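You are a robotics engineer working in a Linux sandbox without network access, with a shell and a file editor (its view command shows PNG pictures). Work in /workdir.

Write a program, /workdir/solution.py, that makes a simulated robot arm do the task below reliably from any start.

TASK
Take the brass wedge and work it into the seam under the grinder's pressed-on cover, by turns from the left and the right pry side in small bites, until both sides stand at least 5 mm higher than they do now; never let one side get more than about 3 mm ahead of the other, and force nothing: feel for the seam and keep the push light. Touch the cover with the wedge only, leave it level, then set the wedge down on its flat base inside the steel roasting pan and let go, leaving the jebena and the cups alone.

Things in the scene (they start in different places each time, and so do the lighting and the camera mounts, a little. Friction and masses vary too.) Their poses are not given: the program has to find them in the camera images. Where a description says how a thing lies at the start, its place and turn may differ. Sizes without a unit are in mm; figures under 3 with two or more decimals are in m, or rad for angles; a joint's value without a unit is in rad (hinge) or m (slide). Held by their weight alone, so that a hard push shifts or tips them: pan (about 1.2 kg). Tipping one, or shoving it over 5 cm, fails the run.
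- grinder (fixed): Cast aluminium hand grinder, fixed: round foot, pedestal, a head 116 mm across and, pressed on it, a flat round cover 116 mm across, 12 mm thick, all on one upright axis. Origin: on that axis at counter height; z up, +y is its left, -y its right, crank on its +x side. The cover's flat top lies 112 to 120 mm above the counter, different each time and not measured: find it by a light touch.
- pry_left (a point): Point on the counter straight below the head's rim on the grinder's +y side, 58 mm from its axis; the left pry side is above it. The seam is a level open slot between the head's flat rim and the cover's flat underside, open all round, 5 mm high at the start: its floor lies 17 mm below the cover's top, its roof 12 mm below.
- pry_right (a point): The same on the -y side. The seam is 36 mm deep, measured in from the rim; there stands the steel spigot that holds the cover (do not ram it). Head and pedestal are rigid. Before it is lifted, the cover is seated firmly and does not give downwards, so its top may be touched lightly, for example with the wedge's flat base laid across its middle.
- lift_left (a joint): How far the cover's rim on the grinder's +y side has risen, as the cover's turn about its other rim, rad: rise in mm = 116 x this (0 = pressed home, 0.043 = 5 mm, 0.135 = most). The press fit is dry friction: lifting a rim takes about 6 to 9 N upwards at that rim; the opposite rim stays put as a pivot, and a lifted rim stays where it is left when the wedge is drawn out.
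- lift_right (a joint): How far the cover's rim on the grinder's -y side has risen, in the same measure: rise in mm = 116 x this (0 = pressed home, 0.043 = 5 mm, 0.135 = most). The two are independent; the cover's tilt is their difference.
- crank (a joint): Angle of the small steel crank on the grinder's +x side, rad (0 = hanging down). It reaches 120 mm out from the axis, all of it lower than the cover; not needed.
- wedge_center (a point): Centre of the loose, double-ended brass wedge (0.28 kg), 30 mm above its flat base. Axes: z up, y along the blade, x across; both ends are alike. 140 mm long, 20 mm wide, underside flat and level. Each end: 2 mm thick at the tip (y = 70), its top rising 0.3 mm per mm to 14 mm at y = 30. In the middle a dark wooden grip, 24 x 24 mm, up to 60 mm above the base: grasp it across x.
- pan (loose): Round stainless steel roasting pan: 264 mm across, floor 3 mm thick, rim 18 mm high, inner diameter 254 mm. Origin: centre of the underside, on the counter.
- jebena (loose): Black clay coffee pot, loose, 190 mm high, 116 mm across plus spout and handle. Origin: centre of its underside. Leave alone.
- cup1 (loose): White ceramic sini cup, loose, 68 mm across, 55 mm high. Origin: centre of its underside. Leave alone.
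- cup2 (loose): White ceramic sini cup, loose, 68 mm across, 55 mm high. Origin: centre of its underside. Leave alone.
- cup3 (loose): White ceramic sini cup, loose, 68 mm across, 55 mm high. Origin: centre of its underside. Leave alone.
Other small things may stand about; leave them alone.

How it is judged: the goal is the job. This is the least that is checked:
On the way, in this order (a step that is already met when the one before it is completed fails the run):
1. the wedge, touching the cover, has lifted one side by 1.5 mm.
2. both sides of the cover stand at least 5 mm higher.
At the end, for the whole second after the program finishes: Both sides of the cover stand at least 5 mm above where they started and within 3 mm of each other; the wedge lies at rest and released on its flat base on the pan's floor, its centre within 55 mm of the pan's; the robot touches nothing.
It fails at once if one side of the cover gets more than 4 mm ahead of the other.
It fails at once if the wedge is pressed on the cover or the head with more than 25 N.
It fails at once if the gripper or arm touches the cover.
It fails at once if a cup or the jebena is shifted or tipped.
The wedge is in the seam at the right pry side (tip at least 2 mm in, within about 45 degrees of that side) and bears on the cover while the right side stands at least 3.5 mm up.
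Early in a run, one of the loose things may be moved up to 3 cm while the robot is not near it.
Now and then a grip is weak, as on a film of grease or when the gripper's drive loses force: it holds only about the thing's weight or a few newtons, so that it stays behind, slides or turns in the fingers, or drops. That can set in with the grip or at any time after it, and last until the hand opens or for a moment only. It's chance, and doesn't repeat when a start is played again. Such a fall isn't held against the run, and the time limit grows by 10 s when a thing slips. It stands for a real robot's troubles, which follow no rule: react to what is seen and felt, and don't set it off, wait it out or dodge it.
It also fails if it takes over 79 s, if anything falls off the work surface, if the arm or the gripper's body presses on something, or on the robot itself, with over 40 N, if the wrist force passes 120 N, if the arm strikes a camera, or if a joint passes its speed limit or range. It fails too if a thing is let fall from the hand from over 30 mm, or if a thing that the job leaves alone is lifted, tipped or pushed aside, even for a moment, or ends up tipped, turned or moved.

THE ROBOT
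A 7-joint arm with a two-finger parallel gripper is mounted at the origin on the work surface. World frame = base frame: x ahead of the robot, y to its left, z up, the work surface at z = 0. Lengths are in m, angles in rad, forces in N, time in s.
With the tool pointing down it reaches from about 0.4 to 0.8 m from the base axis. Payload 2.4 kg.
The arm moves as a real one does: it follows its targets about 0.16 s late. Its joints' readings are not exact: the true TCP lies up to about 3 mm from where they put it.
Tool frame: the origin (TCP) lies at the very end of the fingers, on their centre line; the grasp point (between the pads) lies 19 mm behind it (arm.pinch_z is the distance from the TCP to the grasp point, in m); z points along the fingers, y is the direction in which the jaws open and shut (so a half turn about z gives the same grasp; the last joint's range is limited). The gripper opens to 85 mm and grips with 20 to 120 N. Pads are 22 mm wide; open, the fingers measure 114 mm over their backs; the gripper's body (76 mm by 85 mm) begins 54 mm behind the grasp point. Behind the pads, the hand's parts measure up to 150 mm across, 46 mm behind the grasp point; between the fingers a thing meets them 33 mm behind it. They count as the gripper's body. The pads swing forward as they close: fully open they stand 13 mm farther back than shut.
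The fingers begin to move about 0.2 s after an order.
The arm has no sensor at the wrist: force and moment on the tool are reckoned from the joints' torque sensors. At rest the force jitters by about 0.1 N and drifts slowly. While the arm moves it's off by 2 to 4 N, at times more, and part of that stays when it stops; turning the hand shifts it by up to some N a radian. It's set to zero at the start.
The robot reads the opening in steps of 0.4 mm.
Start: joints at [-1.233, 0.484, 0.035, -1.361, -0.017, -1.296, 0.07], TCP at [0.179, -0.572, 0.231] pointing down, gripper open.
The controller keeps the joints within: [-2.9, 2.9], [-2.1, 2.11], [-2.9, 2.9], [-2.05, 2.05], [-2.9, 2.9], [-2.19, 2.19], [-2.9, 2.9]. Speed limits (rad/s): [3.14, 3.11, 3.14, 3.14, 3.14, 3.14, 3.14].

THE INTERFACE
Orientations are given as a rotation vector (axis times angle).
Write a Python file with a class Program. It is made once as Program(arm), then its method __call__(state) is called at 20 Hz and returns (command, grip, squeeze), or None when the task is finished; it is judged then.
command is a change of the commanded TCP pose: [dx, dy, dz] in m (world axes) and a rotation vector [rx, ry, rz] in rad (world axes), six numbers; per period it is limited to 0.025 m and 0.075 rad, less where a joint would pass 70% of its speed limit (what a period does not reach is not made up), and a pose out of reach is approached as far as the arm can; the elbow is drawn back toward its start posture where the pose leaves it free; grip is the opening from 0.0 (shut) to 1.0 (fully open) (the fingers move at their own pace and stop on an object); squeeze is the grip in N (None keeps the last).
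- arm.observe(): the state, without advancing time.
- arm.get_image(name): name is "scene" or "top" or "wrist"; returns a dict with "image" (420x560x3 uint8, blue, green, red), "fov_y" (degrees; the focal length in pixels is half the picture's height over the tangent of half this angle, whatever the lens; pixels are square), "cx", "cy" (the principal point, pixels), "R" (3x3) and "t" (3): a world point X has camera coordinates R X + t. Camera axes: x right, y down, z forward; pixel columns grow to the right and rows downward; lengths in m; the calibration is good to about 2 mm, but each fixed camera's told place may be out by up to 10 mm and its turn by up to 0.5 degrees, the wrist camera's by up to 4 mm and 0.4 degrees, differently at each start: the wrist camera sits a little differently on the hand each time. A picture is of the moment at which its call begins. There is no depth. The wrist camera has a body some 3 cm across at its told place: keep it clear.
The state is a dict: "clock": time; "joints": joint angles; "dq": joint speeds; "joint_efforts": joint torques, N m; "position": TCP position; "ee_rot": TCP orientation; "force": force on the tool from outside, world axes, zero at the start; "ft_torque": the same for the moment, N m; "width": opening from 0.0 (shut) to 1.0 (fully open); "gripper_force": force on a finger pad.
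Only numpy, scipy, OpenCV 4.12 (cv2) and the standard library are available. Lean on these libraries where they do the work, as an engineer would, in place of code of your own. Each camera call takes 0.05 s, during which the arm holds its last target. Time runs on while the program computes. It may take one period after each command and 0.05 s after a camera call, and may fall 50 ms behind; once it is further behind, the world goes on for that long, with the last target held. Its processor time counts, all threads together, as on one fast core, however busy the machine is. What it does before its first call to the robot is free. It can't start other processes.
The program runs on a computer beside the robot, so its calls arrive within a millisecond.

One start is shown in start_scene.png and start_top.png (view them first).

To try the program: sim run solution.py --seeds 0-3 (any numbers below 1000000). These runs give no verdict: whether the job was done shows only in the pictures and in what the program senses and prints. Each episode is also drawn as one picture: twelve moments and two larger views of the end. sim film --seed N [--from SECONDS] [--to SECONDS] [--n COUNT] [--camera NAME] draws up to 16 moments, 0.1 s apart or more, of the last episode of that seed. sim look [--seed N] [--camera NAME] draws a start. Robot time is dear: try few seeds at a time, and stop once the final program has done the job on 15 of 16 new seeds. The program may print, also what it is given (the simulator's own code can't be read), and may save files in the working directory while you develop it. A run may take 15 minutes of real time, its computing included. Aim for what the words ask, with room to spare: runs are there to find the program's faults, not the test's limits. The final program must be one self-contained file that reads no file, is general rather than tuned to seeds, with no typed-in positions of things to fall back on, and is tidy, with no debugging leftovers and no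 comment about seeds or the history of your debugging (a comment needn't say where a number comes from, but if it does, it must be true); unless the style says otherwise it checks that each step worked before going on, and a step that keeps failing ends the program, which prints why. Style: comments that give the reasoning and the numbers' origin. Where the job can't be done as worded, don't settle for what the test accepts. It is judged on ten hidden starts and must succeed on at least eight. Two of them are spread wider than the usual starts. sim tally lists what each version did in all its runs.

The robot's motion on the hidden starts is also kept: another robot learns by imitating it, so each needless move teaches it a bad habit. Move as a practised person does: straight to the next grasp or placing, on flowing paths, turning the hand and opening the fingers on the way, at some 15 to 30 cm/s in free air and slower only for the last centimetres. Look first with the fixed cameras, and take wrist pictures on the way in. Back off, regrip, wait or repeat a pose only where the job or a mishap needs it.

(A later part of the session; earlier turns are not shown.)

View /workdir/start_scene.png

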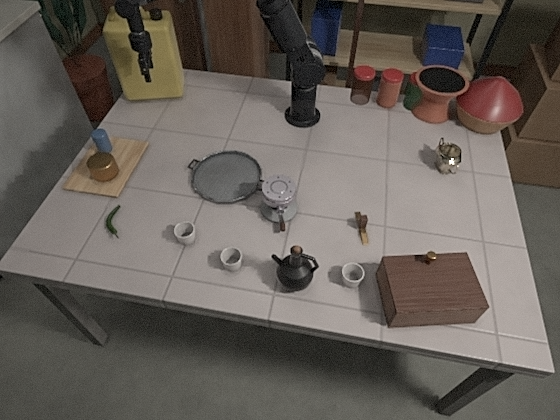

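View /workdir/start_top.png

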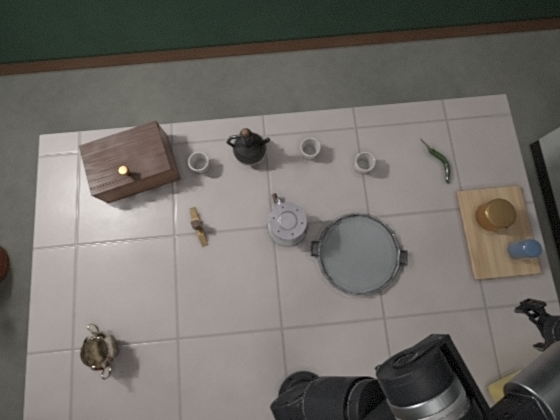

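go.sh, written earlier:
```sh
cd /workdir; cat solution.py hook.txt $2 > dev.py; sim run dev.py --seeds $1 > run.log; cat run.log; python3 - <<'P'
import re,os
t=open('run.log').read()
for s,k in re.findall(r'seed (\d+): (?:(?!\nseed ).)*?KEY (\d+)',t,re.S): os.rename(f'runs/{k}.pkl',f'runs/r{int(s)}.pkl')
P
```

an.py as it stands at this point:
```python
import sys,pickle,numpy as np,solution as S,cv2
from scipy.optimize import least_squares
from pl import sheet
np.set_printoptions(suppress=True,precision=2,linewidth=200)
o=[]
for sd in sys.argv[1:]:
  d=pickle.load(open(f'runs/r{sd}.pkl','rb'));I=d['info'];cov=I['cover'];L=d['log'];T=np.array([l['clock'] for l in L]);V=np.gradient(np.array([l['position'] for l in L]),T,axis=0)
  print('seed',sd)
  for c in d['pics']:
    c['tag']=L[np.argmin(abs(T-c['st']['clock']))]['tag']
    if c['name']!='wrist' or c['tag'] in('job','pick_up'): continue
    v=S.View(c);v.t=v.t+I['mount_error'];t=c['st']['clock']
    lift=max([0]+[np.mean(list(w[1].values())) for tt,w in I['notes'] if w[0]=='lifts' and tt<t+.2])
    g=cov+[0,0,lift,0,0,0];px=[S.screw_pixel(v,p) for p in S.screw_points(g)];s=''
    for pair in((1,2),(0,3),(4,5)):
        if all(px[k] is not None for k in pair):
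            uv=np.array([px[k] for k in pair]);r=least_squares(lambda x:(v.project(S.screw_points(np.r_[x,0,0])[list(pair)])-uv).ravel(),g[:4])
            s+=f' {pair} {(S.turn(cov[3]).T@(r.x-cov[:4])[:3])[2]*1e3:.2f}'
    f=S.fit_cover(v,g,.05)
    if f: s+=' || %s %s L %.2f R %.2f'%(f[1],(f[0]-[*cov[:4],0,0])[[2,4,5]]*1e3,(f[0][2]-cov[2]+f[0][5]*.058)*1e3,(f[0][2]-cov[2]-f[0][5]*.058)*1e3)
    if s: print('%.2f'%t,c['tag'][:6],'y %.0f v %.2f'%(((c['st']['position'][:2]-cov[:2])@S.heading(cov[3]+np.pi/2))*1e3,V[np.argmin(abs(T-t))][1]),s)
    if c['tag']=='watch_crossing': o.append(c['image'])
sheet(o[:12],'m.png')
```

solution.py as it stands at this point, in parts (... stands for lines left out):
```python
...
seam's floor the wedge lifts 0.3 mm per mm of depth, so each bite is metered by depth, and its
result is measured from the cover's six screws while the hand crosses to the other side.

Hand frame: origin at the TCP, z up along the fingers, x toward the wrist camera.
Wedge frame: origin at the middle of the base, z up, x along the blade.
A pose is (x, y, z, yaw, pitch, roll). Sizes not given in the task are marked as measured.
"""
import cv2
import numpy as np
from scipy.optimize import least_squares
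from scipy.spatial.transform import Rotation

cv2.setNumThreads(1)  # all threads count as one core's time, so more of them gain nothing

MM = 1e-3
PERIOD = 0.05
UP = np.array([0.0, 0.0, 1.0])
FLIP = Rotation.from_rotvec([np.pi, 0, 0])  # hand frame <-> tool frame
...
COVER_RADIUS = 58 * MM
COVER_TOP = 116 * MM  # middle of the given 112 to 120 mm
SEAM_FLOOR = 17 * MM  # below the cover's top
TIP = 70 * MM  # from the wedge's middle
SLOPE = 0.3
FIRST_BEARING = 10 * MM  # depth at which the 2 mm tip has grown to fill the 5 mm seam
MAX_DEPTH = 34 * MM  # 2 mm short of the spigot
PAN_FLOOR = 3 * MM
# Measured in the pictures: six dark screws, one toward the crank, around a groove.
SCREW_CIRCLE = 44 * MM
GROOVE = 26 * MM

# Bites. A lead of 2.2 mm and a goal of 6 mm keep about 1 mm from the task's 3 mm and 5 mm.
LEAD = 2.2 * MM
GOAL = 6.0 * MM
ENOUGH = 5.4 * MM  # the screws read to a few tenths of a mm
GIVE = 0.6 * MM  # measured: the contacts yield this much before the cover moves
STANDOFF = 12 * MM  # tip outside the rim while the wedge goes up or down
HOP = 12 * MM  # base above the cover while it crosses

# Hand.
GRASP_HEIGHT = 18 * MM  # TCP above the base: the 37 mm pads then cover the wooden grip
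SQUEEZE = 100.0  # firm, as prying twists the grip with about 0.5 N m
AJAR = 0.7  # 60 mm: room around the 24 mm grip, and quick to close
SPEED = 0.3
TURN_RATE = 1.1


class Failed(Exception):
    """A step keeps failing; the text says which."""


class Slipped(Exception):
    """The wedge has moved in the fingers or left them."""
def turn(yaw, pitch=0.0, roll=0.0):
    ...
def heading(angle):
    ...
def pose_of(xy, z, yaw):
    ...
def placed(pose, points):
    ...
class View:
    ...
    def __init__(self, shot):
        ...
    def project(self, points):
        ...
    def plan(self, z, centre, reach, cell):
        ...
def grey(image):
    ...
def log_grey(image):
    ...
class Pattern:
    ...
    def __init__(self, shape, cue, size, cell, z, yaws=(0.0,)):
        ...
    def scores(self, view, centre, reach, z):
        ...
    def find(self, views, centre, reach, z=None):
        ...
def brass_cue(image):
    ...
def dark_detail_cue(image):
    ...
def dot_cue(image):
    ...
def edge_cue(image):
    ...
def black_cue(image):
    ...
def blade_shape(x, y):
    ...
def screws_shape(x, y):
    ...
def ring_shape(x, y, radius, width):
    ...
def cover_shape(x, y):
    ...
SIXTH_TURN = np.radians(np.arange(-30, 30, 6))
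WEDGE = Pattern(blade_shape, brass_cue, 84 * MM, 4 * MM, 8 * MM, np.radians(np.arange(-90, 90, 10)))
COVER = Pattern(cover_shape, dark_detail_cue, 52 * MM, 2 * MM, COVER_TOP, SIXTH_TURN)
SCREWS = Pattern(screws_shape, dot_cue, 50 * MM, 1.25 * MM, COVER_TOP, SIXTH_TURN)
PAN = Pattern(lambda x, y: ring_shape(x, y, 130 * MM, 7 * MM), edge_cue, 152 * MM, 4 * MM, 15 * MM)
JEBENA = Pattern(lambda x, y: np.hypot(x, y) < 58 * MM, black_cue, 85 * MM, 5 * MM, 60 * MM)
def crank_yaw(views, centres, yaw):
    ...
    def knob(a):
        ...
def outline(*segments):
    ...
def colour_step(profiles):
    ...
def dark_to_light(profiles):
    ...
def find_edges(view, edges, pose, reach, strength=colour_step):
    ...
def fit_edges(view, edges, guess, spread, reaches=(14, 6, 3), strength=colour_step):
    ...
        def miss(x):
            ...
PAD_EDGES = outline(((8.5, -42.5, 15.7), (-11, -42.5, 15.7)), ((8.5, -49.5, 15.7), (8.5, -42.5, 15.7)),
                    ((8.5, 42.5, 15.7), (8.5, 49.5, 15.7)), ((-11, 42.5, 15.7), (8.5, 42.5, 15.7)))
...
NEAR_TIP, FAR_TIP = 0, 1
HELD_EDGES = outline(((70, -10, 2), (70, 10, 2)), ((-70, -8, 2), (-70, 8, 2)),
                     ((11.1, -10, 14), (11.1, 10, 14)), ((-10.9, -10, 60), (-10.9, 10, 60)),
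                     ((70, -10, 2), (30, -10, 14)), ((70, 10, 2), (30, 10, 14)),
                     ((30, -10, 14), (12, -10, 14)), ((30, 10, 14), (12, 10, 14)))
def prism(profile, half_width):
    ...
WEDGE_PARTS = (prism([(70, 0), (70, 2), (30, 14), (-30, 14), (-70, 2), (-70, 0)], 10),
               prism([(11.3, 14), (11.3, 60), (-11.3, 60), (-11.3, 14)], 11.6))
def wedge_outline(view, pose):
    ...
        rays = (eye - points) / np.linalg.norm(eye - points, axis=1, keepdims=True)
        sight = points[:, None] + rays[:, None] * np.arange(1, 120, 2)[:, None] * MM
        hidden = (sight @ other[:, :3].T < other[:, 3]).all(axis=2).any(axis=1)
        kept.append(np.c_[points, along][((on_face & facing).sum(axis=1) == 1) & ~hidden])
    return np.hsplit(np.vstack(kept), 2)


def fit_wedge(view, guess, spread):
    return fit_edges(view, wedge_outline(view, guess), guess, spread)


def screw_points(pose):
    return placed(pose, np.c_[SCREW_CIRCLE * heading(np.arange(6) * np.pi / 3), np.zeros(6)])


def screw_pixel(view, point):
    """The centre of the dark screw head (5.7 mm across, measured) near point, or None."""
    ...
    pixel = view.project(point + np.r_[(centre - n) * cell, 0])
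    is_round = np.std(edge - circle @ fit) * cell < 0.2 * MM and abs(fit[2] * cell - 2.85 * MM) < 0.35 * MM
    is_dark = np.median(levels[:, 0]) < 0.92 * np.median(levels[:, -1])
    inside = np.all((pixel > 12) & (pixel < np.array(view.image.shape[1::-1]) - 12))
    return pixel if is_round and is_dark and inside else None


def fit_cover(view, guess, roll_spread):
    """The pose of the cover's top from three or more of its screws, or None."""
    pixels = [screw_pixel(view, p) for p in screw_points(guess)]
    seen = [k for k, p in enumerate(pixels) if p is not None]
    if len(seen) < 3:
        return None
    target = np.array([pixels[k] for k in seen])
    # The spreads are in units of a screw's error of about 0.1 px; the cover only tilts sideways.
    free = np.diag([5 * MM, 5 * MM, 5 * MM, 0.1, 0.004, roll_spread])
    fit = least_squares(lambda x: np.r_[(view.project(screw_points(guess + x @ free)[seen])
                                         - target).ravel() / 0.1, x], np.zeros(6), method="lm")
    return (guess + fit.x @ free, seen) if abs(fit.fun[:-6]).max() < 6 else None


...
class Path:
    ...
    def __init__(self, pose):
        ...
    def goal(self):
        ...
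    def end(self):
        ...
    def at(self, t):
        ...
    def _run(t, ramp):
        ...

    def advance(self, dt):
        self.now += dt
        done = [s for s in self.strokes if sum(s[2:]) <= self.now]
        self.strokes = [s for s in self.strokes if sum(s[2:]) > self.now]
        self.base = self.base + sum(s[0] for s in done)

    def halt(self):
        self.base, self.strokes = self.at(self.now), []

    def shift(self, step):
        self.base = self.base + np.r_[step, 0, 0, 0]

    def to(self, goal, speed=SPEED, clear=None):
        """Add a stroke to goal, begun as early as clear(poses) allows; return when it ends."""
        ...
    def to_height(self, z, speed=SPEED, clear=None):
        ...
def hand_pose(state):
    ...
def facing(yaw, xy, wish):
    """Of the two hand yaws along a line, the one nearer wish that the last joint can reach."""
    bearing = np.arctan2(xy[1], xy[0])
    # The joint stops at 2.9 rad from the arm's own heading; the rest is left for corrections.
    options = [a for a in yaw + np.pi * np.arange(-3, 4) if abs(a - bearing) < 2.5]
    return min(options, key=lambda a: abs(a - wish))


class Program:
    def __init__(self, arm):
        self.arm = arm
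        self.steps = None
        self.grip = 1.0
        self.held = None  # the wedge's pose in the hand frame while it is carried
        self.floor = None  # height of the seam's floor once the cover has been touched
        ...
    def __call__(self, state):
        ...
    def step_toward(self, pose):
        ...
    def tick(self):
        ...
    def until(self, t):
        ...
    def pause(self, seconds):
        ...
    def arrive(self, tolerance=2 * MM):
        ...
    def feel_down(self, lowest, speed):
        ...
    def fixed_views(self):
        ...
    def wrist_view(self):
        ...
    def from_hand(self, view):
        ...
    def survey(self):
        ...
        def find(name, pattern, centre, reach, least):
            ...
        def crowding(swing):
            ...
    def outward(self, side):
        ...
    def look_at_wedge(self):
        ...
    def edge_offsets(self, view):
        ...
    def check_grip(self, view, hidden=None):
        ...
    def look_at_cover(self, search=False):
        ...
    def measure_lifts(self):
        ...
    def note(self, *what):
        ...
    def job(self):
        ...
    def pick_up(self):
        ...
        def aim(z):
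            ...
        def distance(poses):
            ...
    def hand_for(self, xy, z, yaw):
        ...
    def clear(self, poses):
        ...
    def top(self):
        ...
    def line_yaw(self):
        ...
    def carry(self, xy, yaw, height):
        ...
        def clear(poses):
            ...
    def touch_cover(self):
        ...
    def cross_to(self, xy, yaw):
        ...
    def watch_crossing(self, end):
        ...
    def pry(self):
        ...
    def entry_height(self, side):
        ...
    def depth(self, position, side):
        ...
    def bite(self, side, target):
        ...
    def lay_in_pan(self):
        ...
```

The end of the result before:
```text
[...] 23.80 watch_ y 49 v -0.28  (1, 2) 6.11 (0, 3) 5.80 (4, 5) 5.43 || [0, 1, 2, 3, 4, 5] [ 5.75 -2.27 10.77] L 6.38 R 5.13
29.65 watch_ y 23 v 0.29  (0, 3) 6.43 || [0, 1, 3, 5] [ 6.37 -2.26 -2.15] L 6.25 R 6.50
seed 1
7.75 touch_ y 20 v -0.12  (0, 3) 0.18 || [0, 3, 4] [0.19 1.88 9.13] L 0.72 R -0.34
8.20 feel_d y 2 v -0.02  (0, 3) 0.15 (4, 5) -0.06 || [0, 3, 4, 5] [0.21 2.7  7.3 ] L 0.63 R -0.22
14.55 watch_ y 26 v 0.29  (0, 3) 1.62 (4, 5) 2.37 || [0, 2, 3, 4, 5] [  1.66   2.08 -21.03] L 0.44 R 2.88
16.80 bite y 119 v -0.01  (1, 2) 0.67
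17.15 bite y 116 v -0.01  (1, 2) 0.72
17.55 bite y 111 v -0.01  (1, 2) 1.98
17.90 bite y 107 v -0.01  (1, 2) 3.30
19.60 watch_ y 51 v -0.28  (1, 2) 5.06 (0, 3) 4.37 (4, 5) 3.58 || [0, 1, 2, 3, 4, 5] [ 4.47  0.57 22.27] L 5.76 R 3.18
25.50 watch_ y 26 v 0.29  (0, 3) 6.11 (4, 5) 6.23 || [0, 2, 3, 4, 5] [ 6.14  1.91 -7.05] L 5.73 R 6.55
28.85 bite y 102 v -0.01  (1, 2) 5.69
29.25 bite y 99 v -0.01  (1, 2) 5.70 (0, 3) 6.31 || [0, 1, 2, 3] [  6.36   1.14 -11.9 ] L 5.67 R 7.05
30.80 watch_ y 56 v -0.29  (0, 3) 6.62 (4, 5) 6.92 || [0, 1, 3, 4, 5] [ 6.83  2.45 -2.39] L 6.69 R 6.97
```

```bash
cd /workdir; python3 - <<'E'
s=open('solution.py').read()
s=s.replace('''# Bites. A lead of 2.2 mm and a goal of 6 mm keep about 1 mm from the task's 3 mm and 5 mm.
LEAD = 2.2 * MM
GOAL = 6.0 * MM
ENOUGH = 5.4 * MM  # the screws read to a few tenths of a mm
GIVE = 0.6 * MM  # measured: the contacts yield this much before the cover moves
''','''# Bites. Each comes out within about 0.4 mm, so these keep clear of the task's 3 mm and 5 mm.
LEAD = 2.2 * MM
GOAL = 6.2 * MM
ENOUGH = 5.5 * MM
GIVE = 0.3 * MM  # measured: the cover ends this much short of the wedge's geometry
''')
s=s.replace('''def fit_wedge(view, guess, spread):
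    return fit_edges(view, wedge_outline(view, guess), guess, spread)


''','''def find_wedge(view, centre, reach, heights, tumbled):
    """The pose of the wedge on a support at one of the heights, or None.

    One that has tumbled may lean on something or lie on either side.
    """
    spread = [10 * MM, 10 * MM, 4 * MM, 0.1] + [0.15 * tumbled] * 2
    best, best_share = None, 0.6
    for z in heights:
        score, places, yaw = WEDGE.find([view], centre, reach, z + WEDGE.z)
        if score < 0.4:
            continue
        for roll in (0, -np.pi / 2, np.pi / 2) if tumbled else (0,):
            pose = np.r_[places[0], z + 10 * MM * abs(np.sin(roll)), yaw, 0, roll]
            pose[:2] -= 5 * MM * turn(*pose[3:])[:2, 2]  # from the middle of the brass to its base
            for _ in range(1 + tumbled):  # the silhouette changes with the lean
                pose, share = fit_edges(view, wedge_outline(view, pose), pose, spread)
            if share > best_share:
                best, best_share = pose, share
    return best


''')
s=s.replace('''def fit_cover(view, guess, roll_spread):''','''def fit_cover(view, guess):''')
s=s.replace('''    # The spreads are in units of a screw's error of about 0.1 px; the cover only tilts sideways.
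    free = np.diag([5 * MM, 5 * MM, 5 * MM, 0.1, 0.004, roll_spread])''','''    # How far each value may stray, weighed against 0.1 px for a screw; the cover only tilts sideways.
    free = np.diag([5 * MM, 5 * MM, 5 * MM, 0.1, 0.004, 0.02])''')
s=s.replace("return (guess + fit.x @ free, seen) if abs(fit.fun[:-6]).max() < 6 else None","return guess + fit.x @ free if abs(fit.fun[:-6]).max() < 6 else None")
s=s.replace('''    def halt(self):
        self.base, self.strokes = self.at(self.now), []
''','''    def brake(self, ramp=0.25):
        """Drop what is planned and run out smoothly, as the second half of one short stroke."""
        pose = self.at(self.now)
        delta = (self.at(self.now + 0.01) - pose) / 0.01 * ramp
        self.base, self.strokes = pose - delta / 2, [(delta, 0, self.now - ramp, ramp, ramp)]
''')
a=s.index('class Program:')
s=s[:a]+'''def on_its_side(wedge):
    return turn(*wedge[3:])[2, 2] < 0.7


class Program:
    def __init__(self, arm):
        self.arm = arm
        self.steps = None
        self.grip, self.squeeze = 1.0, SQUEEZE
        self.tumbled = False  # whether the wedge lies otherwise than flat on the counter or in the pan
        self.held = None  # the wedge's pose in the hand frame while it is carried
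        self.firm = False  # whether that pose can be trusted
        self.floor = None  # height of the seam's floor once the cover has been touched
        self.lift = {1: 0.0, -1: 0.0}  # by side: +1 is the grinder's left
        self.give = {1: GIVE, -1: GIVE}
        self.trim = {1: 0.0, -1: 0.0}  # how much higher the floor has been felt on each side
        self.unchecked = None  # the side whose last bite has not been measured yet
        self.bites = 0

    def __call__(self, state):
        self.state = state
        if self.steps is None:
            self.sent = hand_pose(state)
            self.path = Path(self.sent.copy())
            self.clock = state["clock"]
            self.steps = self.job()
        try:
            next(self.steps)
        except StopIteration:
            return None
        except Failed as why:
            print("Stopped:", why)
            return None
        # The path makes up the period that a picture takes, so that the hand keeps its pace.
        clock = self.arm.observe()["clock"]
        self.path.advance(np.clip(clock - self.clock, PERIOD, 2 * PERIOD))
        self.clock = clock
        return self.step_toward(self.path.at(self.path.now)), self.grip, self.squeeze

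    def note(self, *what):
        pass

    # ------------------------------------------------------------ the job

    def job(self):
        """Do whatever the wedge's situation calls for until it lies in the pan with the cover up."""
        self.survey()
        mishaps = 0
        while True:
            try:
                if self.held is not None:
                    yield from self.put_back()
                elif self.wedge is None:
                    yield from self.search()
                elif on_its_side(self.wedge):
                    yield from self.stand_up()
                elif self.next_side() is None and self.lies_in_pan():
                    print("Done: the cover is up by %.1f mm on the left and %.1f mm on the right."
                          % (self.lift[1] / MM, self.lift[-1] / MM))
                    return
                else:
                    yield from self.pick_up()
                    yield from self.touch_cover() if self.bites == 0 else self.review_cover()
                    yield from self.pry()
                    yield from self.set_down(PAN_FLOOR)
            except Slipped as why:
                print(f"At {self.state['clock']:.1f} s: {why}.")
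                mishaps += 1
                self.firm = False
                self.path.brake()
                if mishaps > 6:
                    raise Failed("the wedge cannot be held firmly") from why

    def survey(self):
        """Find everything with the fixed cameras, searching all the counter within reach."""
        views = self.fixed_views()

        def find(name, pattern, centre, reach, least):
            score, places, yaw = pattern.find(views, np.array(centre), np.array(reach))
            if score < least:
                raise Failed(f"the fixed cameras do not show the {name}")
            return places, yaw

        places, yaw = find("grinder", COVER, (0.56, 0), (0.22, 0.32), 0.3)
        self.cover = pose_of(places.mean(axis=0), COVER_TOP, crank_yaw(views, places, yaw))
        places, yaw = find("wedge", WEDGE, *WITHIN_REACH, 0.5)
        self.wedge = pose_of(places.mean(axis=0), 0, yaw)
        self.free_spot = None  # where the wedge lay, once it has been taken from there
        self.pan = find("pan", PAN, *WITHIN_REACH, 0.35)[0].mean(axis=0)
        jebena = find("jebena", JEBENA, (0.72, 0), (0.24, 0.5), 0.5)[0].mean(axis=0)
        self.calibrate_wrist_camera()

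        # Pry along the grinder's y, unless the jebena asks for a small swing of that line. Its
        # handle reaches 85 mm (measured), the fingers 35 mm, and it may yet be moved by 30 mm.
        def crowding(swing):
            along = heading(self.cover[3] + swing + np.pi / 2)
            offset = jebena - self.cover[:2]
            gap = np.linalg.norm(offset - np.clip(offset @ along, -0.19, 0.19) * along)
            return max(0.0, 0.155 - gap) + 0.001 * abs(swing)

        self.swing = min(np.radians(np.arange(-25, 26, 5)), key=crowding)
        # Four bites begun on the pan's side end with a crossing toward the pan, which checks the last.
        self.first_side = self.side_of(self.pan)

    def pick_up(self):
        """Grasp the standing wedge by its grip and note just how it sits between the pads."""
        def grasp_pose():
            xy = placed(self.wedge, 37 * MM * UP)[:2]
            return pose_of(xy, self.wedge[2] + GRASP_HEIGHT, facing(self.wedge[3], xy, self.path.goal[3]))

        yield from self.grasp(grasp_pose)
        view = self.wrist_view()
        pose, share = fit_edges(self.from_hand(view), HELD_EDGES, self.held, [4 * MM, 2 * MM, 3 * MM, 0.03, 0.01, 0])
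        self.note("held", pose, share, self.state["position"], self.state["gripper_force"])
        if self.tumbled or share < 0.6 or abs(pose[4]) > 0.03:
            raise Slipped("the wedge does not sit squarely in the fingers")
        self.held, self.firm = pose, True
        self.held_offsets = self.edge_offsets(view)

    def grasp(self, grasp_pose):
        """Fly to grasp_pose(), which follows the wrist pictures taken on the way in, and close."""
        path = self.path
        above = max(self.wedge[2] + 0.11, self.top() + 0.03 if self.tumbled else 0)

        def over():
            return np.r_[grasp_pose()[:2], above, grasp_pose()[3:]]

        def distance(poses):
            return np.linalg.norm(poses[..., :2] - grasp_pose()[:2], axis=-1)

        # Come in on a 45 degree slope, which stays above the grinder and the jebena.
        self.grip = AJAR
        path.to(np.r_[over()[:2], path.goal[2], over()[3:]])
        path.to(over(), 0.15, lambda poses: poses[:, 2] >= above + distance(poses) - 0.02)
        while distance(path.at(path.now)) > 0.04 or path.end > path.now + 1.0:
            yield
        if path.end > path.now + 0.3 and self.look_at_wedge():
            path.to(over())
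        # Look again from close by: until then the wedge may still be moved.
        yield from self.until(path.end - 0.15)
        if not self.look_at_wedge():
            self.wedge = None
            raise Slipped("the wedge is not where it was seen")
        target = grasp_pose()
        # The open hand reaches 42 mm along its x and 65 mm along its y, at the cover's height.
        to_axis = abs(turn(target[3])[:2, :2].T @ (self.cover[:2] - target[:2]))
        if target[2] < 0.08 and np.linalg.norm(np.maximum(to_axis - [0.042, 0.065], 0)) < COVER_RADIUS + 3 * MM:
            raise Failed("the wedge lies too close to the grinder to be grasped without touching the cover")
        path.to(over())
        path.to(target, 0.15, lambda poses: (poses[:, 2] > above - 0.04)
                | ((distance(poses) < 4 * MM) & (abs(poses[:, 3] - target[3]) < 0.1)))
        yield from self.arrive()

        # Closing hard presses the wedge down with some 15 N (measured): too much for a lifted cover.
        self.grip, self.squeeze = 0.0, 30.0 if self.wedge[2] > 0.05 else SQUEEZE
        deadline = path.now + 1.0
        while self.state["gripper_force"] < 15 and path.now < deadline:
            yield
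        if self.free_spot is None:
            self.free_spot = self.wedge[:2]
        self.held, self.wedge = pose_of((0, 0), -GRASP_HEIGHT, 0), None
        yield from self.pause(0.1)

    def touch_cover(self):
        """Lay the base lightly across the cover's middle: the seam's floor is 17 mm below."""
        path = self.path
        self.floor = None
        yield from self.watch_grip(self.carry(self.cover[:2], self.line_yaw()) - 0.15)
        for _ in range(4):
            first = self.look_at_cover(search=True)
            if first is not None:
                break
            yield from self.pause(0.15)
        else:
            raise Failed("the wrist camera does not show the cover's screws")
        self.cover = first
        path.to(self.hand_for(self.cover[:2], self.cover[2] + 5 * MM, self.line_yaw()), 0.05)
        yield from self.until(path.end - 0.1)
        second = self.look_at_cover()
        if second is not None:
            self.cover = (first + second) / 2
        self.note("cover", first, second)
        # The screws' height and the wedge's place in the hand are each good to about 1 mm.
        base = yield from self.feel_down(self.cover[2] - 4 * MM, 8 * MM)
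        if base is None:
            raise Slipped("the wedge's base did not meet the cover")
        self.check_grip(self.wrist_view())
        self.floor = base - SEAM_FLOOR
        self.note("touch", base, base - self.cover[2])

    def review_cover(self):
        """After a mishap, measure how the cover stands; once lifted it must not be pressed on."""
        yaw = self.line_yaw()
        yield from self.watch_grip(self.carry(self.cover[:2] - 50 * MM * heading(yaw), yaw))
        self.measure_lifts()

    def next_side(self):
        """The lower side, or None when both stand high enough."""
        side = min((self.first_side, -self.first_side), key=self.lift.get)
        return side if self.lift[side] < ENOUGH else None

    def pry(self):
        """Bite by turns. Returns with the wedge on its way to the pan."""
        while True:
            side = self.next_side()
            if side is None:
                self.look_at_pan()
                end = self.carry(self.pan, facing(self.path.goal[3], self.pan, self.path.goal[3]))
            elif self.bites < 9:
                end = self.carry(self.cover[:2] + (COVER_RADIUS + TIP + STANDOFF) * self.outward(side), self.line_yaw())
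            else:
                raise Failed("the cover does not come up")
            yield from self.watch_crossing(end - 0.4)
            if self.next_side() != side:
                self.path.brake()
            elif side is None:
                return
            else:
                yield from self.bite(side, min(GOAL, self.lift[-side] + LEAD))

    def bite(self, side, target):
        """Feel for the seam on this side, lift the rim to target and start drawing the wedge out."""
        path = self.path
        self.bites += 1
        for offset in np.array([0, 1.3, -1.3, 2.6, -2.6]) * MM:
            # The 2 mm tip goes in a little below the middle of the seam.
            floor = self.floor + self.trim[side] + offset - self.held[2]
            path.to_height(floor + min(1.3 * MM + self.lift[side] / 2, 2.5 * MM), clear=self.clear)
            yield from self.until(path.end - 0.1)
            self.check_grip(self.wrist_view())
            trim = yield from self.push_in(side, target, floor)
            self.draw_out()
            if trim is not None:
                self.trim[side] += offset + trim
                return
            yield from self.until(path.end)
        raise Failed("the wedge's tip does not find the seam")

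    def push_in(self, side, target, floor):
        """Slide in to the depth for target; return the floor's felt offset, or None at the rim."""
        path, inward = self.path, -np.r_[self.outward(side), 0]
        tip = NEAR_TIP if heading(path.goal[3]) @ inward[:2] > 0 else FAR_TIP
        goal = min(FIRST_BEARING + (target + self.give[side]) / SLOPE, MAX_DEPTH)
        bearing = FIRST_BEARING + self.lift[side] / SLOPE
        entry, trim, looked, unloaded = path.goal[2], 0.0, path.now, []
        while True:
            depth = self.depth(self.state["position"], side)
            # The force estimate depends on the motion, so zero it on the same motion just outside.
            if depth < -2 * MM or len(unloaded) < 3:
                unloaded.append(self.state["force"])
            force = self.state["force"] - np.median(unloaded[-6:], axis=0)
            # Measured: prying takes up to 8 N of push, and the arm then trails by up to 5 mm.
            at_rim = depth < 3 * MM
            blocked = -force @ inward > (5 if at_rim else 15) or self.depth(path.goal, side) > depth + 9 * MM
            if blocked and at_rim:
                self.note("rim", depth, force)
                return None
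            done = blocked or depth > goal - 0.5 * MM  # the lagging arm goes on by that much
            if done or (depth > bearing - 2 * MM and path.now > looked + 0.3):
                self.check_grip(self.wrist_view(), tip)
                looked, self.unchecked = path.now, side
                self.lift[side] = max(self.lift[side], SLOPE * (depth + 0.5 * MM - FIRST_BEARING) - self.give[side])
            if done:
                self.note("bite", side, target, depth, force, trim, blocked)
                return trim
            # The base rides 0.6 mm over the floor, and the cover's load flexes it down onto it. The
            # hand never leans on the floor and takes at most 4 N of the load, so the base stays there.
            trim = np.clip(trim + 0.025 * MM * (force[2] - np.clip(force[2], -4, 1)), -1.5 * MM, 1.5 * MM)
            z = np.interp(depth, [0, bearing - 5 * MM], [entry, floor + 0.6 * MM]) + trim
            speed = np.clip(3.5 * (goal - depth), 4 * MM, 16 * MM)
            path.shift(speed * PERIOD * inward + (z - path.goal[2]) * UP)
            yield from self.tick()

    def draw_out(self, speed=SPEED):
        """Back straight out of the seam, rising a little so as not to drag on its floor."""
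        side = self.side_of(self.path.goal[:2])
        back = self.depth(self.path.goal, side) + STANDOFF
        self.path.to(self.path.goal + np.r_[back * self.outward(side), 0.7 * MM, 0, 0, 0], speed)

    def set_down(self, height, doubt=0.0):
        """Lower the wedge by feel onto the support below the path's goal, let go and rise.

        Doubt is how much lower than thought the wedge may hang.
        """
        path = self.path
        spot = path.goal[:2]
        path.to_height(height + 6 * MM + doubt - self.held[2], 0.2, lambda poses: self.clear(poses, spot, doubt))
        yield from self.until(path.end - 0.1)
        # A weak grip lets the wedge slide up without a step in the force: let go all the same.
        base = yield from self.feel_down(height - 5 * MM, 25 * MM if doubt else 12 * MM)
        self.note("down", base)
        self.held, self.firm, self.grip = None, False, AJAR
        deadline = path.now + 1.0
        while self.state["width"] < 0.45 and path.now < deadline:
            yield
        path.to_height(height + 0.11)
        path.to(pose_of(spot, height + 0.11, path.goal[3]), clear=lambda poses: poses[:, 2] > height + 0.08)
        yield from self.until(path.end)

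    # ------------------------------------------------------------ mishaps

    def resting_place(self):
        """Position and height of a free support: the pan, or the wedge's first place if nearer."""
        self.look_at_pan()
        here = self.path.goal[:2]
        if self.next_side() is not None and np.linalg.norm(self.free_spot - here) < np.linalg.norm(self.pan - here):
            return self.free_spot, 0.0
        return self.pan, PAN_FLOOR

    def put_back(self):
        """Stand a wedge that is not held firmly on a flat support, where it can be grasped anew."""
        path = self.path
        gap = np.linalg.norm(path.goal[:2] - self.cover[:2]) - COVER_RADIUS
        if 0 < gap < TIP + STANDOFF and 0.07 < path.goal[2] + self.held[2] < self.top() - 5 * MM:
            self.draw_out(0.05)
        spot, height = self.resting_place()
        # It can hang about 30 mm lower than it was grasped before it leaves the pads.
        if np.linalg.norm(spot - path.goal[:2]) > 30 * MM:
            self.carry(spot, facing(path.goal[3], spot, path.goal[3]), doubt=30 * MM)
        doubt = np.clip(path.goal[2] + self.held[2] - height - 6 * MM, 0, 30 * MM)
        yield from self.set_down(height, doubt)

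    def search(self):
        """Find the wedge that the hand has let go of or lost: below it, from higher up, anywhere."""
        path = self.path
        self.grip = AJAR
        deadline = path.now + 1.0
        while (self.state["width"] < AJAR - 0.1 or path.now < path.end) and path.now < deadline:
            yield
        for attempt in range(3):
            centre, reach = path.goal[:2], 0.15
            if attempt == 1:
                path.to_height(0.26)
                yield from self.until(path.end + 0.1)
            elif attempt == 2:
                centre, reach = WEDGE.find(self.fixed_views(), *WITHIN_REACH)[1].mean(axis=0), 0.1
                path.to(pose_of(centre, 0.26, facing(path.goal[3], centre, path.goal[3])))
                yield from self.until(path.end + 0.1)
            view = self.wrist_view()
            heights = [0.0] + [self.top() - 8 * MM] * int(np.linalg.norm(centre - self.cover[:2]) < 0.25)
            if self.accept(find_wedge(view, centre, reach, heights, tumbled=True)):
                return
        raise Failed("the wedge cannot be found again")

    def stand_up(self):
        """Take the wedge that lies on its side by its grip, and tip it back onto its base."""
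        path = self.path

        def grasp_pose():
            # The jaws close along the blade; the camera is over the grip's end, so it tips upward.
            grip, up = placed(self.wedge, 42 * MM * UP), turn(*self.wedge[3:])[:, 2]
            bearing = np.arctan2(grip[1], grip[0])
            twist = (np.arctan2(up[1], up[0]) - bearing + np.pi) % (2 * np.pi) - np.pi
            return pose_of(grip[:2], max(grip[2] - 6 * MM, 6 * MM), bearing + np.clip(twist, -2.75, 2.75))

        yield from self.grasp(grasp_pose)
        # Its centre of mass is 9 mm over a 20 mm base, so it rights itself once it is turned by
        # over 43 degrees. The arm has the room to lean sideways, away from the grinder.
        lean = np.radians(62)
        spot, height = self.resting_place()
        yaw = np.arctan2(spot[1], spot[0]) - self.side_of(spot) * np.pi / 2
        self.held = pose_of((0, 0), -42 * MM * np.sin(lean) - 3 * MM, 0)  # now its lowest edge
        self.carry(spot, yaw)
        path.to(path.goal + [0, 0, 0, 0, -lean, 0], clear=lambda poses: self.clear(poses, doubt=0.05)
                & (abs(poses[:, 3] - yaw) < 0.5) & (poses[:, 2] > 0.1))
        yield from self.until(path.end - 0.3)
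        yield from self.set_down(height, 8 * MM)

    # ------------------------------------------------------------ looking

    def fixed_views(self):
        return [View(self.arm.get_image(name)) for name in ("top", "scene")]

    def wrist_view(self):
        view = View(self.arm.get_image("wrist"))
        view.t = view.t + self.mount_error
        return view

    def from_hand(self, view):
        """The same picture, with the camera given in the hand frame."""
        local = copy.copy(view)
        local.R, local.t = self.mount
        return local

    def calibrate_wrist_camera(self):
        """It sits up to 4 mm off its told place; the wide-open pads show by how much."""
        hand, view = hand_pose(self.state), View(self.arm.get_image("wrist"))
        R, t = self.mount = view.R @ turn(*hand[3:]), view.t + view.R @ hand[:3]
        shift, share = fit_edges(self.from_hand(view), PAD_EDGES, np.zeros(6), [4 * MM] * 3 + [0] * 3,
                                 (22, 8, 3), dark_to_light)
        self.mount_error = R @ shift[:3] if share > 0.7 else np.zeros(3)
        self.mount = R, t + self.mount_error

    def look_at_wedge(self):
        """Refine the lying wedge's pose from a wrist picture; say whether it was seen."""
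        z = self.wedge[2] - 10 * MM * on_its_side(self.wedge)
        return self.accept(find_wedge(self.wrist_view(), self.wedge[:2], 64 * MM, [z], self.tumbled))

    def accept(self, pose):
        """Take pose as the wedge's, made exact if it stands flat on the counter or in the pan."""
        if pose is None:
            return False
        support = PAN_FLOOR if np.linalg.norm(pose[:2] - self.pan) < 0.12 else 0.0
        self.tumbled = bool(abs(pose[2] - support) > 8 * MM or abs(pose[4:]).max() > 0.09)
        self.wedge = pose if self.tumbled else pose_of(pose[:2], support, pose[3])
        self.note("wedge", pose, self.tumbled)
        return True

    def lies_in_pan(self):
        """The task allows 55 mm, and the fixed cameras may misplace the pan by about 15 mm."""
        return not self.tumbled and np.linalg.norm(self.wedge[:2] - self.pan) < 35 * MM

    def look_at_pan(self):
        """It may have been moved since the survey. Where the arm hides it, the old place stands."""
        score, places, _ = PAN.find(self.fixed_views(), self.pan, 60 * MM)
        self.note("pan", score, self.pan, places.mean(axis=0))
        if score > 0.35:
            self.pan = places.mean(axis=0)

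    def edge_offsets(self, view):
        """How far, in pixels, both tips and the grip's foot and top lie from where they should."""
        _, _, offsets, found = find_edges(self.from_hand(view), HELD_EDGES, self.held, 6)
        return np.median(np.where(found, offsets, 99).reshape(-1, 7), axis=1)[:4]

    def check_grip(self, view, hidden=None):
        """Any slide or turn between the pads moves two or more of the wedge's cross edges."""
        moved = abs(self.edge_offsets(view) - self.held_offsets)
        if hidden is not None:
            moved[hidden] = 0
        self.moves = getattr(self, "moves", []) + [(self.state["clock"], hidden, moved)]
        # A pixel is 0.3 to 0.4 mm. Measured: under the prying load the pads flex by up to 2 px.
        if np.sum(moved > (1.8 if hidden is None else 3.5)) >= 2:
            raise Slipped("the wedge has moved in the fingers")

    def watch_grip(self, end):
        """Follow the path until end, checking once the wedge is off its support that it came along."""
        yield from self.pause(0.45)
        self.check_grip(self.wrist_view())
        yield from self.until(end)

    def look_at_cover(self, search=False):
        """The pose of the unlifted cover's top in a wrist picture, or None."""
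        view = self.wrist_view()
        self.check_grip(view)
        guess = self.cover
        if search:
            _, places, yaw = SCREWS.find([view], guess[:2], 30 * MM)
            guess = pose_of(places[0], COVER_TOP, guess[3] + (yaw - guess[3] + np.pi / 6) % (np.pi / 3) - np.pi / 6)
        return fit_cover(view, guess)

    def watch_crossing(self, end):
        """Follow the path until the last bite is measured, at the latest until end."""
        while self.unchecked is not None and self.path.now < end:
            yield from self.tick()
            # Measured: all six screws show when the cover's middle is 40 to 60 mm ahead of the TCP.
            hand = hand_pose(self.state)
            if 36 * MM < (self.cover[:2] - hand[:2]) @ heading(hand[3]) < 60 * MM:
                self.measure_lifts()

    def measure_lifts(self):
        """Read both rims' rise from the screws, and learn from it how deep the next bite must go."""
        view = self.wrist_view()
        self.check_grip(view)
        left, right = self.lift[1], self.lift[-1]
        pose = fit_cover(view, self.cover + [0, 0, (left + right) / 2, 0, 0, (left - right) / (2 * COVER_RADIUS)])
        if pose is None:
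            return
        rise, tilt = (pose - self.cover)[[2, 5]]
        self.note("lifts", {s: rise + s * tilt * COVER_RADIUS for s in (1, -1)}, dict(self.lift))
        for side in (1, -1):
            surprise = rise + side * tilt * COVER_RADIUS - self.lift[side]
            # Screws and depth are about equally good; past 1 mm the bite was not what it seemed.
            correction = surprise * (1.0 if abs(surprise) > 1 * MM else 0.5 if side == self.unchecked else 0.0)
            self.lift[side] = max(0.0, self.lift[side] + correction)
            if side == self.unchecked:
                self.give[side] -= np.clip(correction, -0.5 * MM, 0.5 * MM)
        self.unchecked = None

    # ------------------------------------------------------------ geometry

    def outward(self, side):
        return side * heading(self.cover[3] + self.swing + np.pi / 2)

    def side_of(self, xy):
        return 1 if (xy - self.cover[:2]) @ self.outward(1) > 0 else -1

    def line_yaw(self):
        """The hand's yaw along the pry line: with a tip at either end it serves both sides."""
        return facing(self.cover[3] + self.swing + np.pi / 2, self.cover[:2], self.path.goal[3])

    def top(self):
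        """The cover's highest point; before the touch, the most it can be with the arm's error."""
        return COVER_TOP + 8 * MM if self.floor is None else self.floor + SEAM_FLOOR + max(self.lift.values())

    def hand_for(self, xy, z, yaw):
        """The hand's pose that puts the middle of the wedge's base at xy and z."""
        return pose_of(xy - turn(yaw)[:2, :2] @ self.held[:2], z - self.held[2], yaw)

    def depth(self, position, side):
        """How far the tip is inside the rim with the TCP at position."""
        middle = position[:2] + turn(self.path.goal[3])[:2, :2] @ self.held[:2]
        return COVER_RADIUS + TIP - (middle - self.cover[:2]) @ self.outward(side)

    def clear(self, poses, spot=None, doubt=0.0):
        """Whether the wedge misses the grinder and, away from the free spot, the 55 mm cups."""
        along = heading(poses[:, 3])
        offset = self.cover[:2] - poses[:, :2] - self.held[0] * along
        nearest = np.clip((offset * along).sum(axis=1), -TIP, TIP)
        gap = np.linalg.norm(offset - nearest[:, None] * along, axis=1) - COVER_RADIUS
        margin = np.where(abs(nearest) < TIP, 20 * MM, 6 * MM)  # side on, the blade's width counts
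        base = poses[:, 2] + self.held[2] - doubt
        free = (base > self.top() + 6 * MM) | (gap > margin + doubt / 2)
        if spot is not None:
            free &= (base > 70 * MM) | (np.linalg.norm(poses[:, :2] - spot, axis=1) < 15 * MM)
        return free

    # ------------------------------------------------------------ driving the arm

    def carry(self, xy, yaw, doubt=0.0):
        """Plan to rise above the cover and travel to xy as soon as that is clear; return the end."""
        path, origin, height = self.path, self.path.goal[:2], self.top() + HOP + doubt
        over_cover = np.linalg.norm(origin - self.cover[:2]) < COVER_RADIUS
        path.to_height(height - self.held[2], clear=None if over_cover else self.clear)
        return path.to(self.hand_for(xy, height, yaw), clear=lambda poses: self.clear(poses, origin, doubt))

    def step_toward(self, pose):
        """The controller drops what exceeds its limits, so stay inside them and keep count."""
        step = pose - self.sent
        travel, swing = np.linalg.norm(step[:3]), np.linalg.norm(step[3:])
        # 70% of a joint's speed limit is 0.11 rad a period; turning and travel share the last joint.
        step /= max(1.0, travel / 0.023, swing / 0.07, (swing + travel / 0.45) / 0.1)
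        before, self.sent = self.sent, self.sent + step
        spin = Rotation.from_matrix(turn(*self.sent[3:]) @ turn(*before[3:]).T)
        return np.r_[step[:3], spin.as_rotvec()]

    def tick(self):
        """Let one period pass, minding what the fingers feel."""
        yield
        if self.held is not None and self.state["width"] * 85 < 18:  # the grip is 24 mm wide
            self.held = None
            raise Slipped("the wedge has left the fingers")
        if self.firm and self.state["gripper_force"] < 0.3 * SQUEEZE:
            raise Slipped("the grip has gone slack")

    def until(self, t):
        while self.path.now < t - 1e-6:
            yield from self.tick()

    def pause(self, seconds):
        yield from self.until(self.path.now + seconds)

    def arrive(self):
        """Finish the path and let the lagging arm catch up to within 2 mm."""
        path = self.path
        for _ in range(3):
            yield from self.until(path.end)
            for _ in range(10):
                if np.linalg.norm(self.state["position"] - path.goal[:3]) < 2 * MM:
                    return
                yield from self.tick()
            # The controller has cut a step short: take up the count from where the arm is.
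            goal = path.goal
            self.sent[:3] = path.base[:3] = self.state["position"]
            path.to(goal)
        raise Failed("the arm does not reach its target")

    def feel_down(self, lowest, speed):
        """Creep down until something carries the wedge; return its base's height then, or None."""
        path, forces = self.path, []
        while path.goal[2] + self.held[2] > lowest:
            path.shift(-speed * PERIOD * UP)
            yield from self.tick()
            forces.append(self.state["force"][2])
            # The estimate wanders by 1 to 2 N in motion, but slowly; contact comes as a step.
            if len(forces) > 4 and forces[-1] - np.median(forces[-9:-2]) > 3.0:
                z = self.state["position"][2]
                path.shift((z - path.goal[2]) * UP)  # take back what the lag still has in store
                return z + self.held[2]
        return None
'''
s=s.replace('import cv2\n','import copy\n\nimport cv2\n',1)
s=s.replace("TURN_RATE = 1.1\n","TURN_RATE = 1.1\nWITHIN_REACH = np.array([0.5, 0.0]), np.array([0.3, 0.6])  # middle and half size of the area searched\n")
open('solution.py','w').write(s)
h=open('hook.txt').read().replace("'pause', 'arrive'","'pause', 'arrive', 'watch_grip'");open('hook.txt','w').write(h)
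E
sed -i 's/fit_cover(v,g,.05)/fit_cover(v,g)/' an.py; bash go.sh 2-5
```

```text
seed 2: ran (34.62 s, 0.07 s of it while the program computed)
  peaks (forces smoothed over 0.04 s; joint_speed as a share of its limit): {'wrist_N': 13.77, 'joint_speed': 0.38}
  printed:
    1.80 wedge [  541.05  -333.05    -3.12 -1029.27     0.       0.  ] False
    2.65 wedge [  540.35  -333.73    -2.04 -1021.49     0.       0.  ] False
    4.35 held [  0.58  -0.03 -19.07  -1.27   2.67   0.  ] 1.0 [ 540.15 -333.65   18.09] 97.85
    6.70 cover [ 553.32  -29.72  113.88 -245.83    6.14   -8.72] [ 553.34  -30.31  113.71 -244.28    8.1    -7.12]
    7.70 touch 112.72 -1.08
    11.60 bite 1 2.2 18.36 [ 1.67  4.58 -2.66] 0.0 False
    16.65 bite -1 4.56 25.96 [-1.73 -3.81 -4.63] -0.75 False
    22.20 bite 1 6.2 31.55 [ 1.94  3.95 -2.67] 0.0 False
    27.70 bite -1 6.2 31.34 [-2.18 -6.38  0.73] 0.0 False
    27.70 pan 0.63 [436. 204.] [444. 232.]
    31.80 down 2.46
    33.20 wedge [ 443.12  231.53    1.84 1323.03    0.43    7.97] False
    Done: the cover is up by 6.3 mm on the left and 6.3 mm on the right.
    KEY 495527
seed 3: ran (34.18 s, 0.17 s of it while the program computed)
  peaks (forces smoothed over 0.04 s; joint_speed as a share of its limit): {'wrist_N': 9.88, 'joint_speed': 0.34}
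  printed:
    1.95 wedge [ 501.94 -227.33   -3.28 1092.97    0.      0.  ] False
    2.80 wedge [ 501.54 -228.23   -2.   1093.15    0.      0.  ] False
    4.50 held [  0.24  -0.15 -19.03   3.93   1.22   0.  ] 1.0 [ 501.28 -228.23   18.28] 97.55
    6.75 cover [556.48  65.1  116.07  55.16   3.37   5.38] [556.55  65.04 116.06  53.04   2.47  -0.91]
    7.70 touch 114.93 -1.14
    11.50 bite 1 2.2 17.9 [-0.43  5.27 -3.91] 0.0 False
    12.80 lifts {1: 2.2, -1: -0.14} {1: 2.22, -1: 0.0}
    16.55 bite -1 4.41 25.74 [ 0.28 -5.45 -4.98] -0.28 False
    18.20 lifts {1: 2.23, -1: 4.5} {1: 2.21, -1: 4.57}
    21.95 bite 1 6.2 31.63 [ 0.07  4.71 -3.91] 0.0 False
    23.40 lifts {1: 6.43, -1: 4.46} {1: 6.33, -1: 4.53}
    27.45 bite -1 6.2 31.5 [ 0.28 -5.97 -2.58] 0.0 False
    27.45 pan 0.69 [412. 352.] [410. 352.]
    29.35 lifts {1: 6.57, -1: 6.43} {1: 6.38, -1: 6.26}
    31.30 down 2.28
    32.70 wedge [  410.25   351.91     1.42 -1516.8      0.91     2.29] False
    Done: the cover is up by 6.4 mm on the left and 6.3 mm on the right.
    KEY 605534
seed 4: ran (35.58 s, 0.07 s of it while the program computed)
  peaks (forces smoothed over 0.04 s; joint_speed as a share of its limit): {'wrist_N': 10.17, 'joint_speed': 0.23}
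  printed:
    3.35 wedge [  569.22   256.86    -3.59 -1553.64     0.       0.  ] False
    4.20 wedge [  560.42   271.61    -1.79 -1549.99     0.       0.  ] False
    5.90 held [  0.24   0.03 -19.08   2.51  -0.93   0.  ] 1.0 [560.52 271.58  18.35] 98.04
    8.35 cover [ 512.94  -77.15  118.72 -243.74    2.18    0.25] [ 512.85  -77.15  118.77 -243.65    3.97    2.14]
    9.30 touch 117.89 -0.86
    12.95 bite -1 2.2 18.06 [-0.41 -4.81 -4.8 ] -0.03 False
    14.55 lifts {1: -0.09, -1: 2.31} {1: 0.0, -1: 2.27}
    17.95 bite 1 4.49 25.69 [ 1.24  5.29 -5.41] -0.19 False
    19.30 lifts {1: 4.74, -1: 2.33} {1: 4.56, -1: 2.29}
    23.40 bite -1 6.2 31.71 [-1.62 -4.66 -4.48] 0.0 False
    25.15 lifts {1: 4.61, -1: 6.6} {1: 4.65, -1: 6.38}
    28.90 bite 1 6.2 31.07 [ 0.65  3.36 -2.92] 0.03 False
    28.90 pan 0.65 [ 534. -384.] [ 534. -384.]
    30.45 lifts {1: 6.24, -1: 6.56} {1: 6.26, -1: 6.49}
    32.75 down 2.15
    34.15 wedge [ 534.34 -383.89    1.05 1327.44   -7.19    2.35] False
    Done: the cover is up by 6.3 mm on the left and 6.5 mm on the right.
    KEY 908089
seed 5: ran (36.13 s, 0.07 s of it while the program computed)
  peaks (forces smoothed over 0.04 s; joint_speed as a share of its limit): {'wrist_N': 11.36, 'joint_speed': 0.43}
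  printed:
    3.40 wedge [606.61 246.05  -2.39 197.83   0.     0.  ] False
    4.25 wedge [606.53 245.7   -1.54 200.28   0.     0.  ] False
    5.95 held [  0.2    0.22 -19.46  -3.26   3.67   0.  ] 0.96 [606.65 245.78  18.41] 97.82
    8.35 cover [ 609.28   31.29  115.24 -127.73    1.14   -1.23] [ 609.27   31.3   115.3  -127.46    1.82   -3.02]
    9.30 touch 114.3 -0.97
    13.05 bite -1 2.2 17.84 [-1.5  -4.97 -2.38] 0.0 False
    14.35 lifts {1: 0.02, -1: 2.31} {1: 0.0, -1: 2.2}
    18.10 bite 1 4.45 25.8 [ 0.93  4.07 -5.93] -0.86 False
    19.75 lifts {1: 4.46, -1: 2.29} {1: 4.59, -1: 2.25}
    23.40 bite -1 6.2 31.24 [-0.65 -3.84 -4.8 ] -0.42 False
    24.80 lifts {1: 4.31, -1: 6.35} {1: 4.53, -1: 6.27}
    28.95 bite 1 6.2 31.67 [0.14 5.54 1.02] 0.09 False
    28.95 pan 0.68 [ 452. -410.] [ 454. -410.]
    30.80 lifts {1: 6.19, -1: 6.34} {1: 6.29, -1: 6.31}
    33.30 down 2.11
    34.70 wedge [ 454.37 -410.35    1.32 1441.11    0.87    0.78] False
    Done: the cover is up by 6.2 mm on the left and 6.3 mm on the right.
    KEY 860475
seed 2 drawn, picture: /workdir/pics/film_38_2.png
seed 3 drawn, picture: /workdir/pics/film_38_3.png
seed 4 drawn, picture: /workdir/pics/film_38_4.png
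seed 5 drawn, picture: /workdir/pics/film_38_5.png
4 run
```

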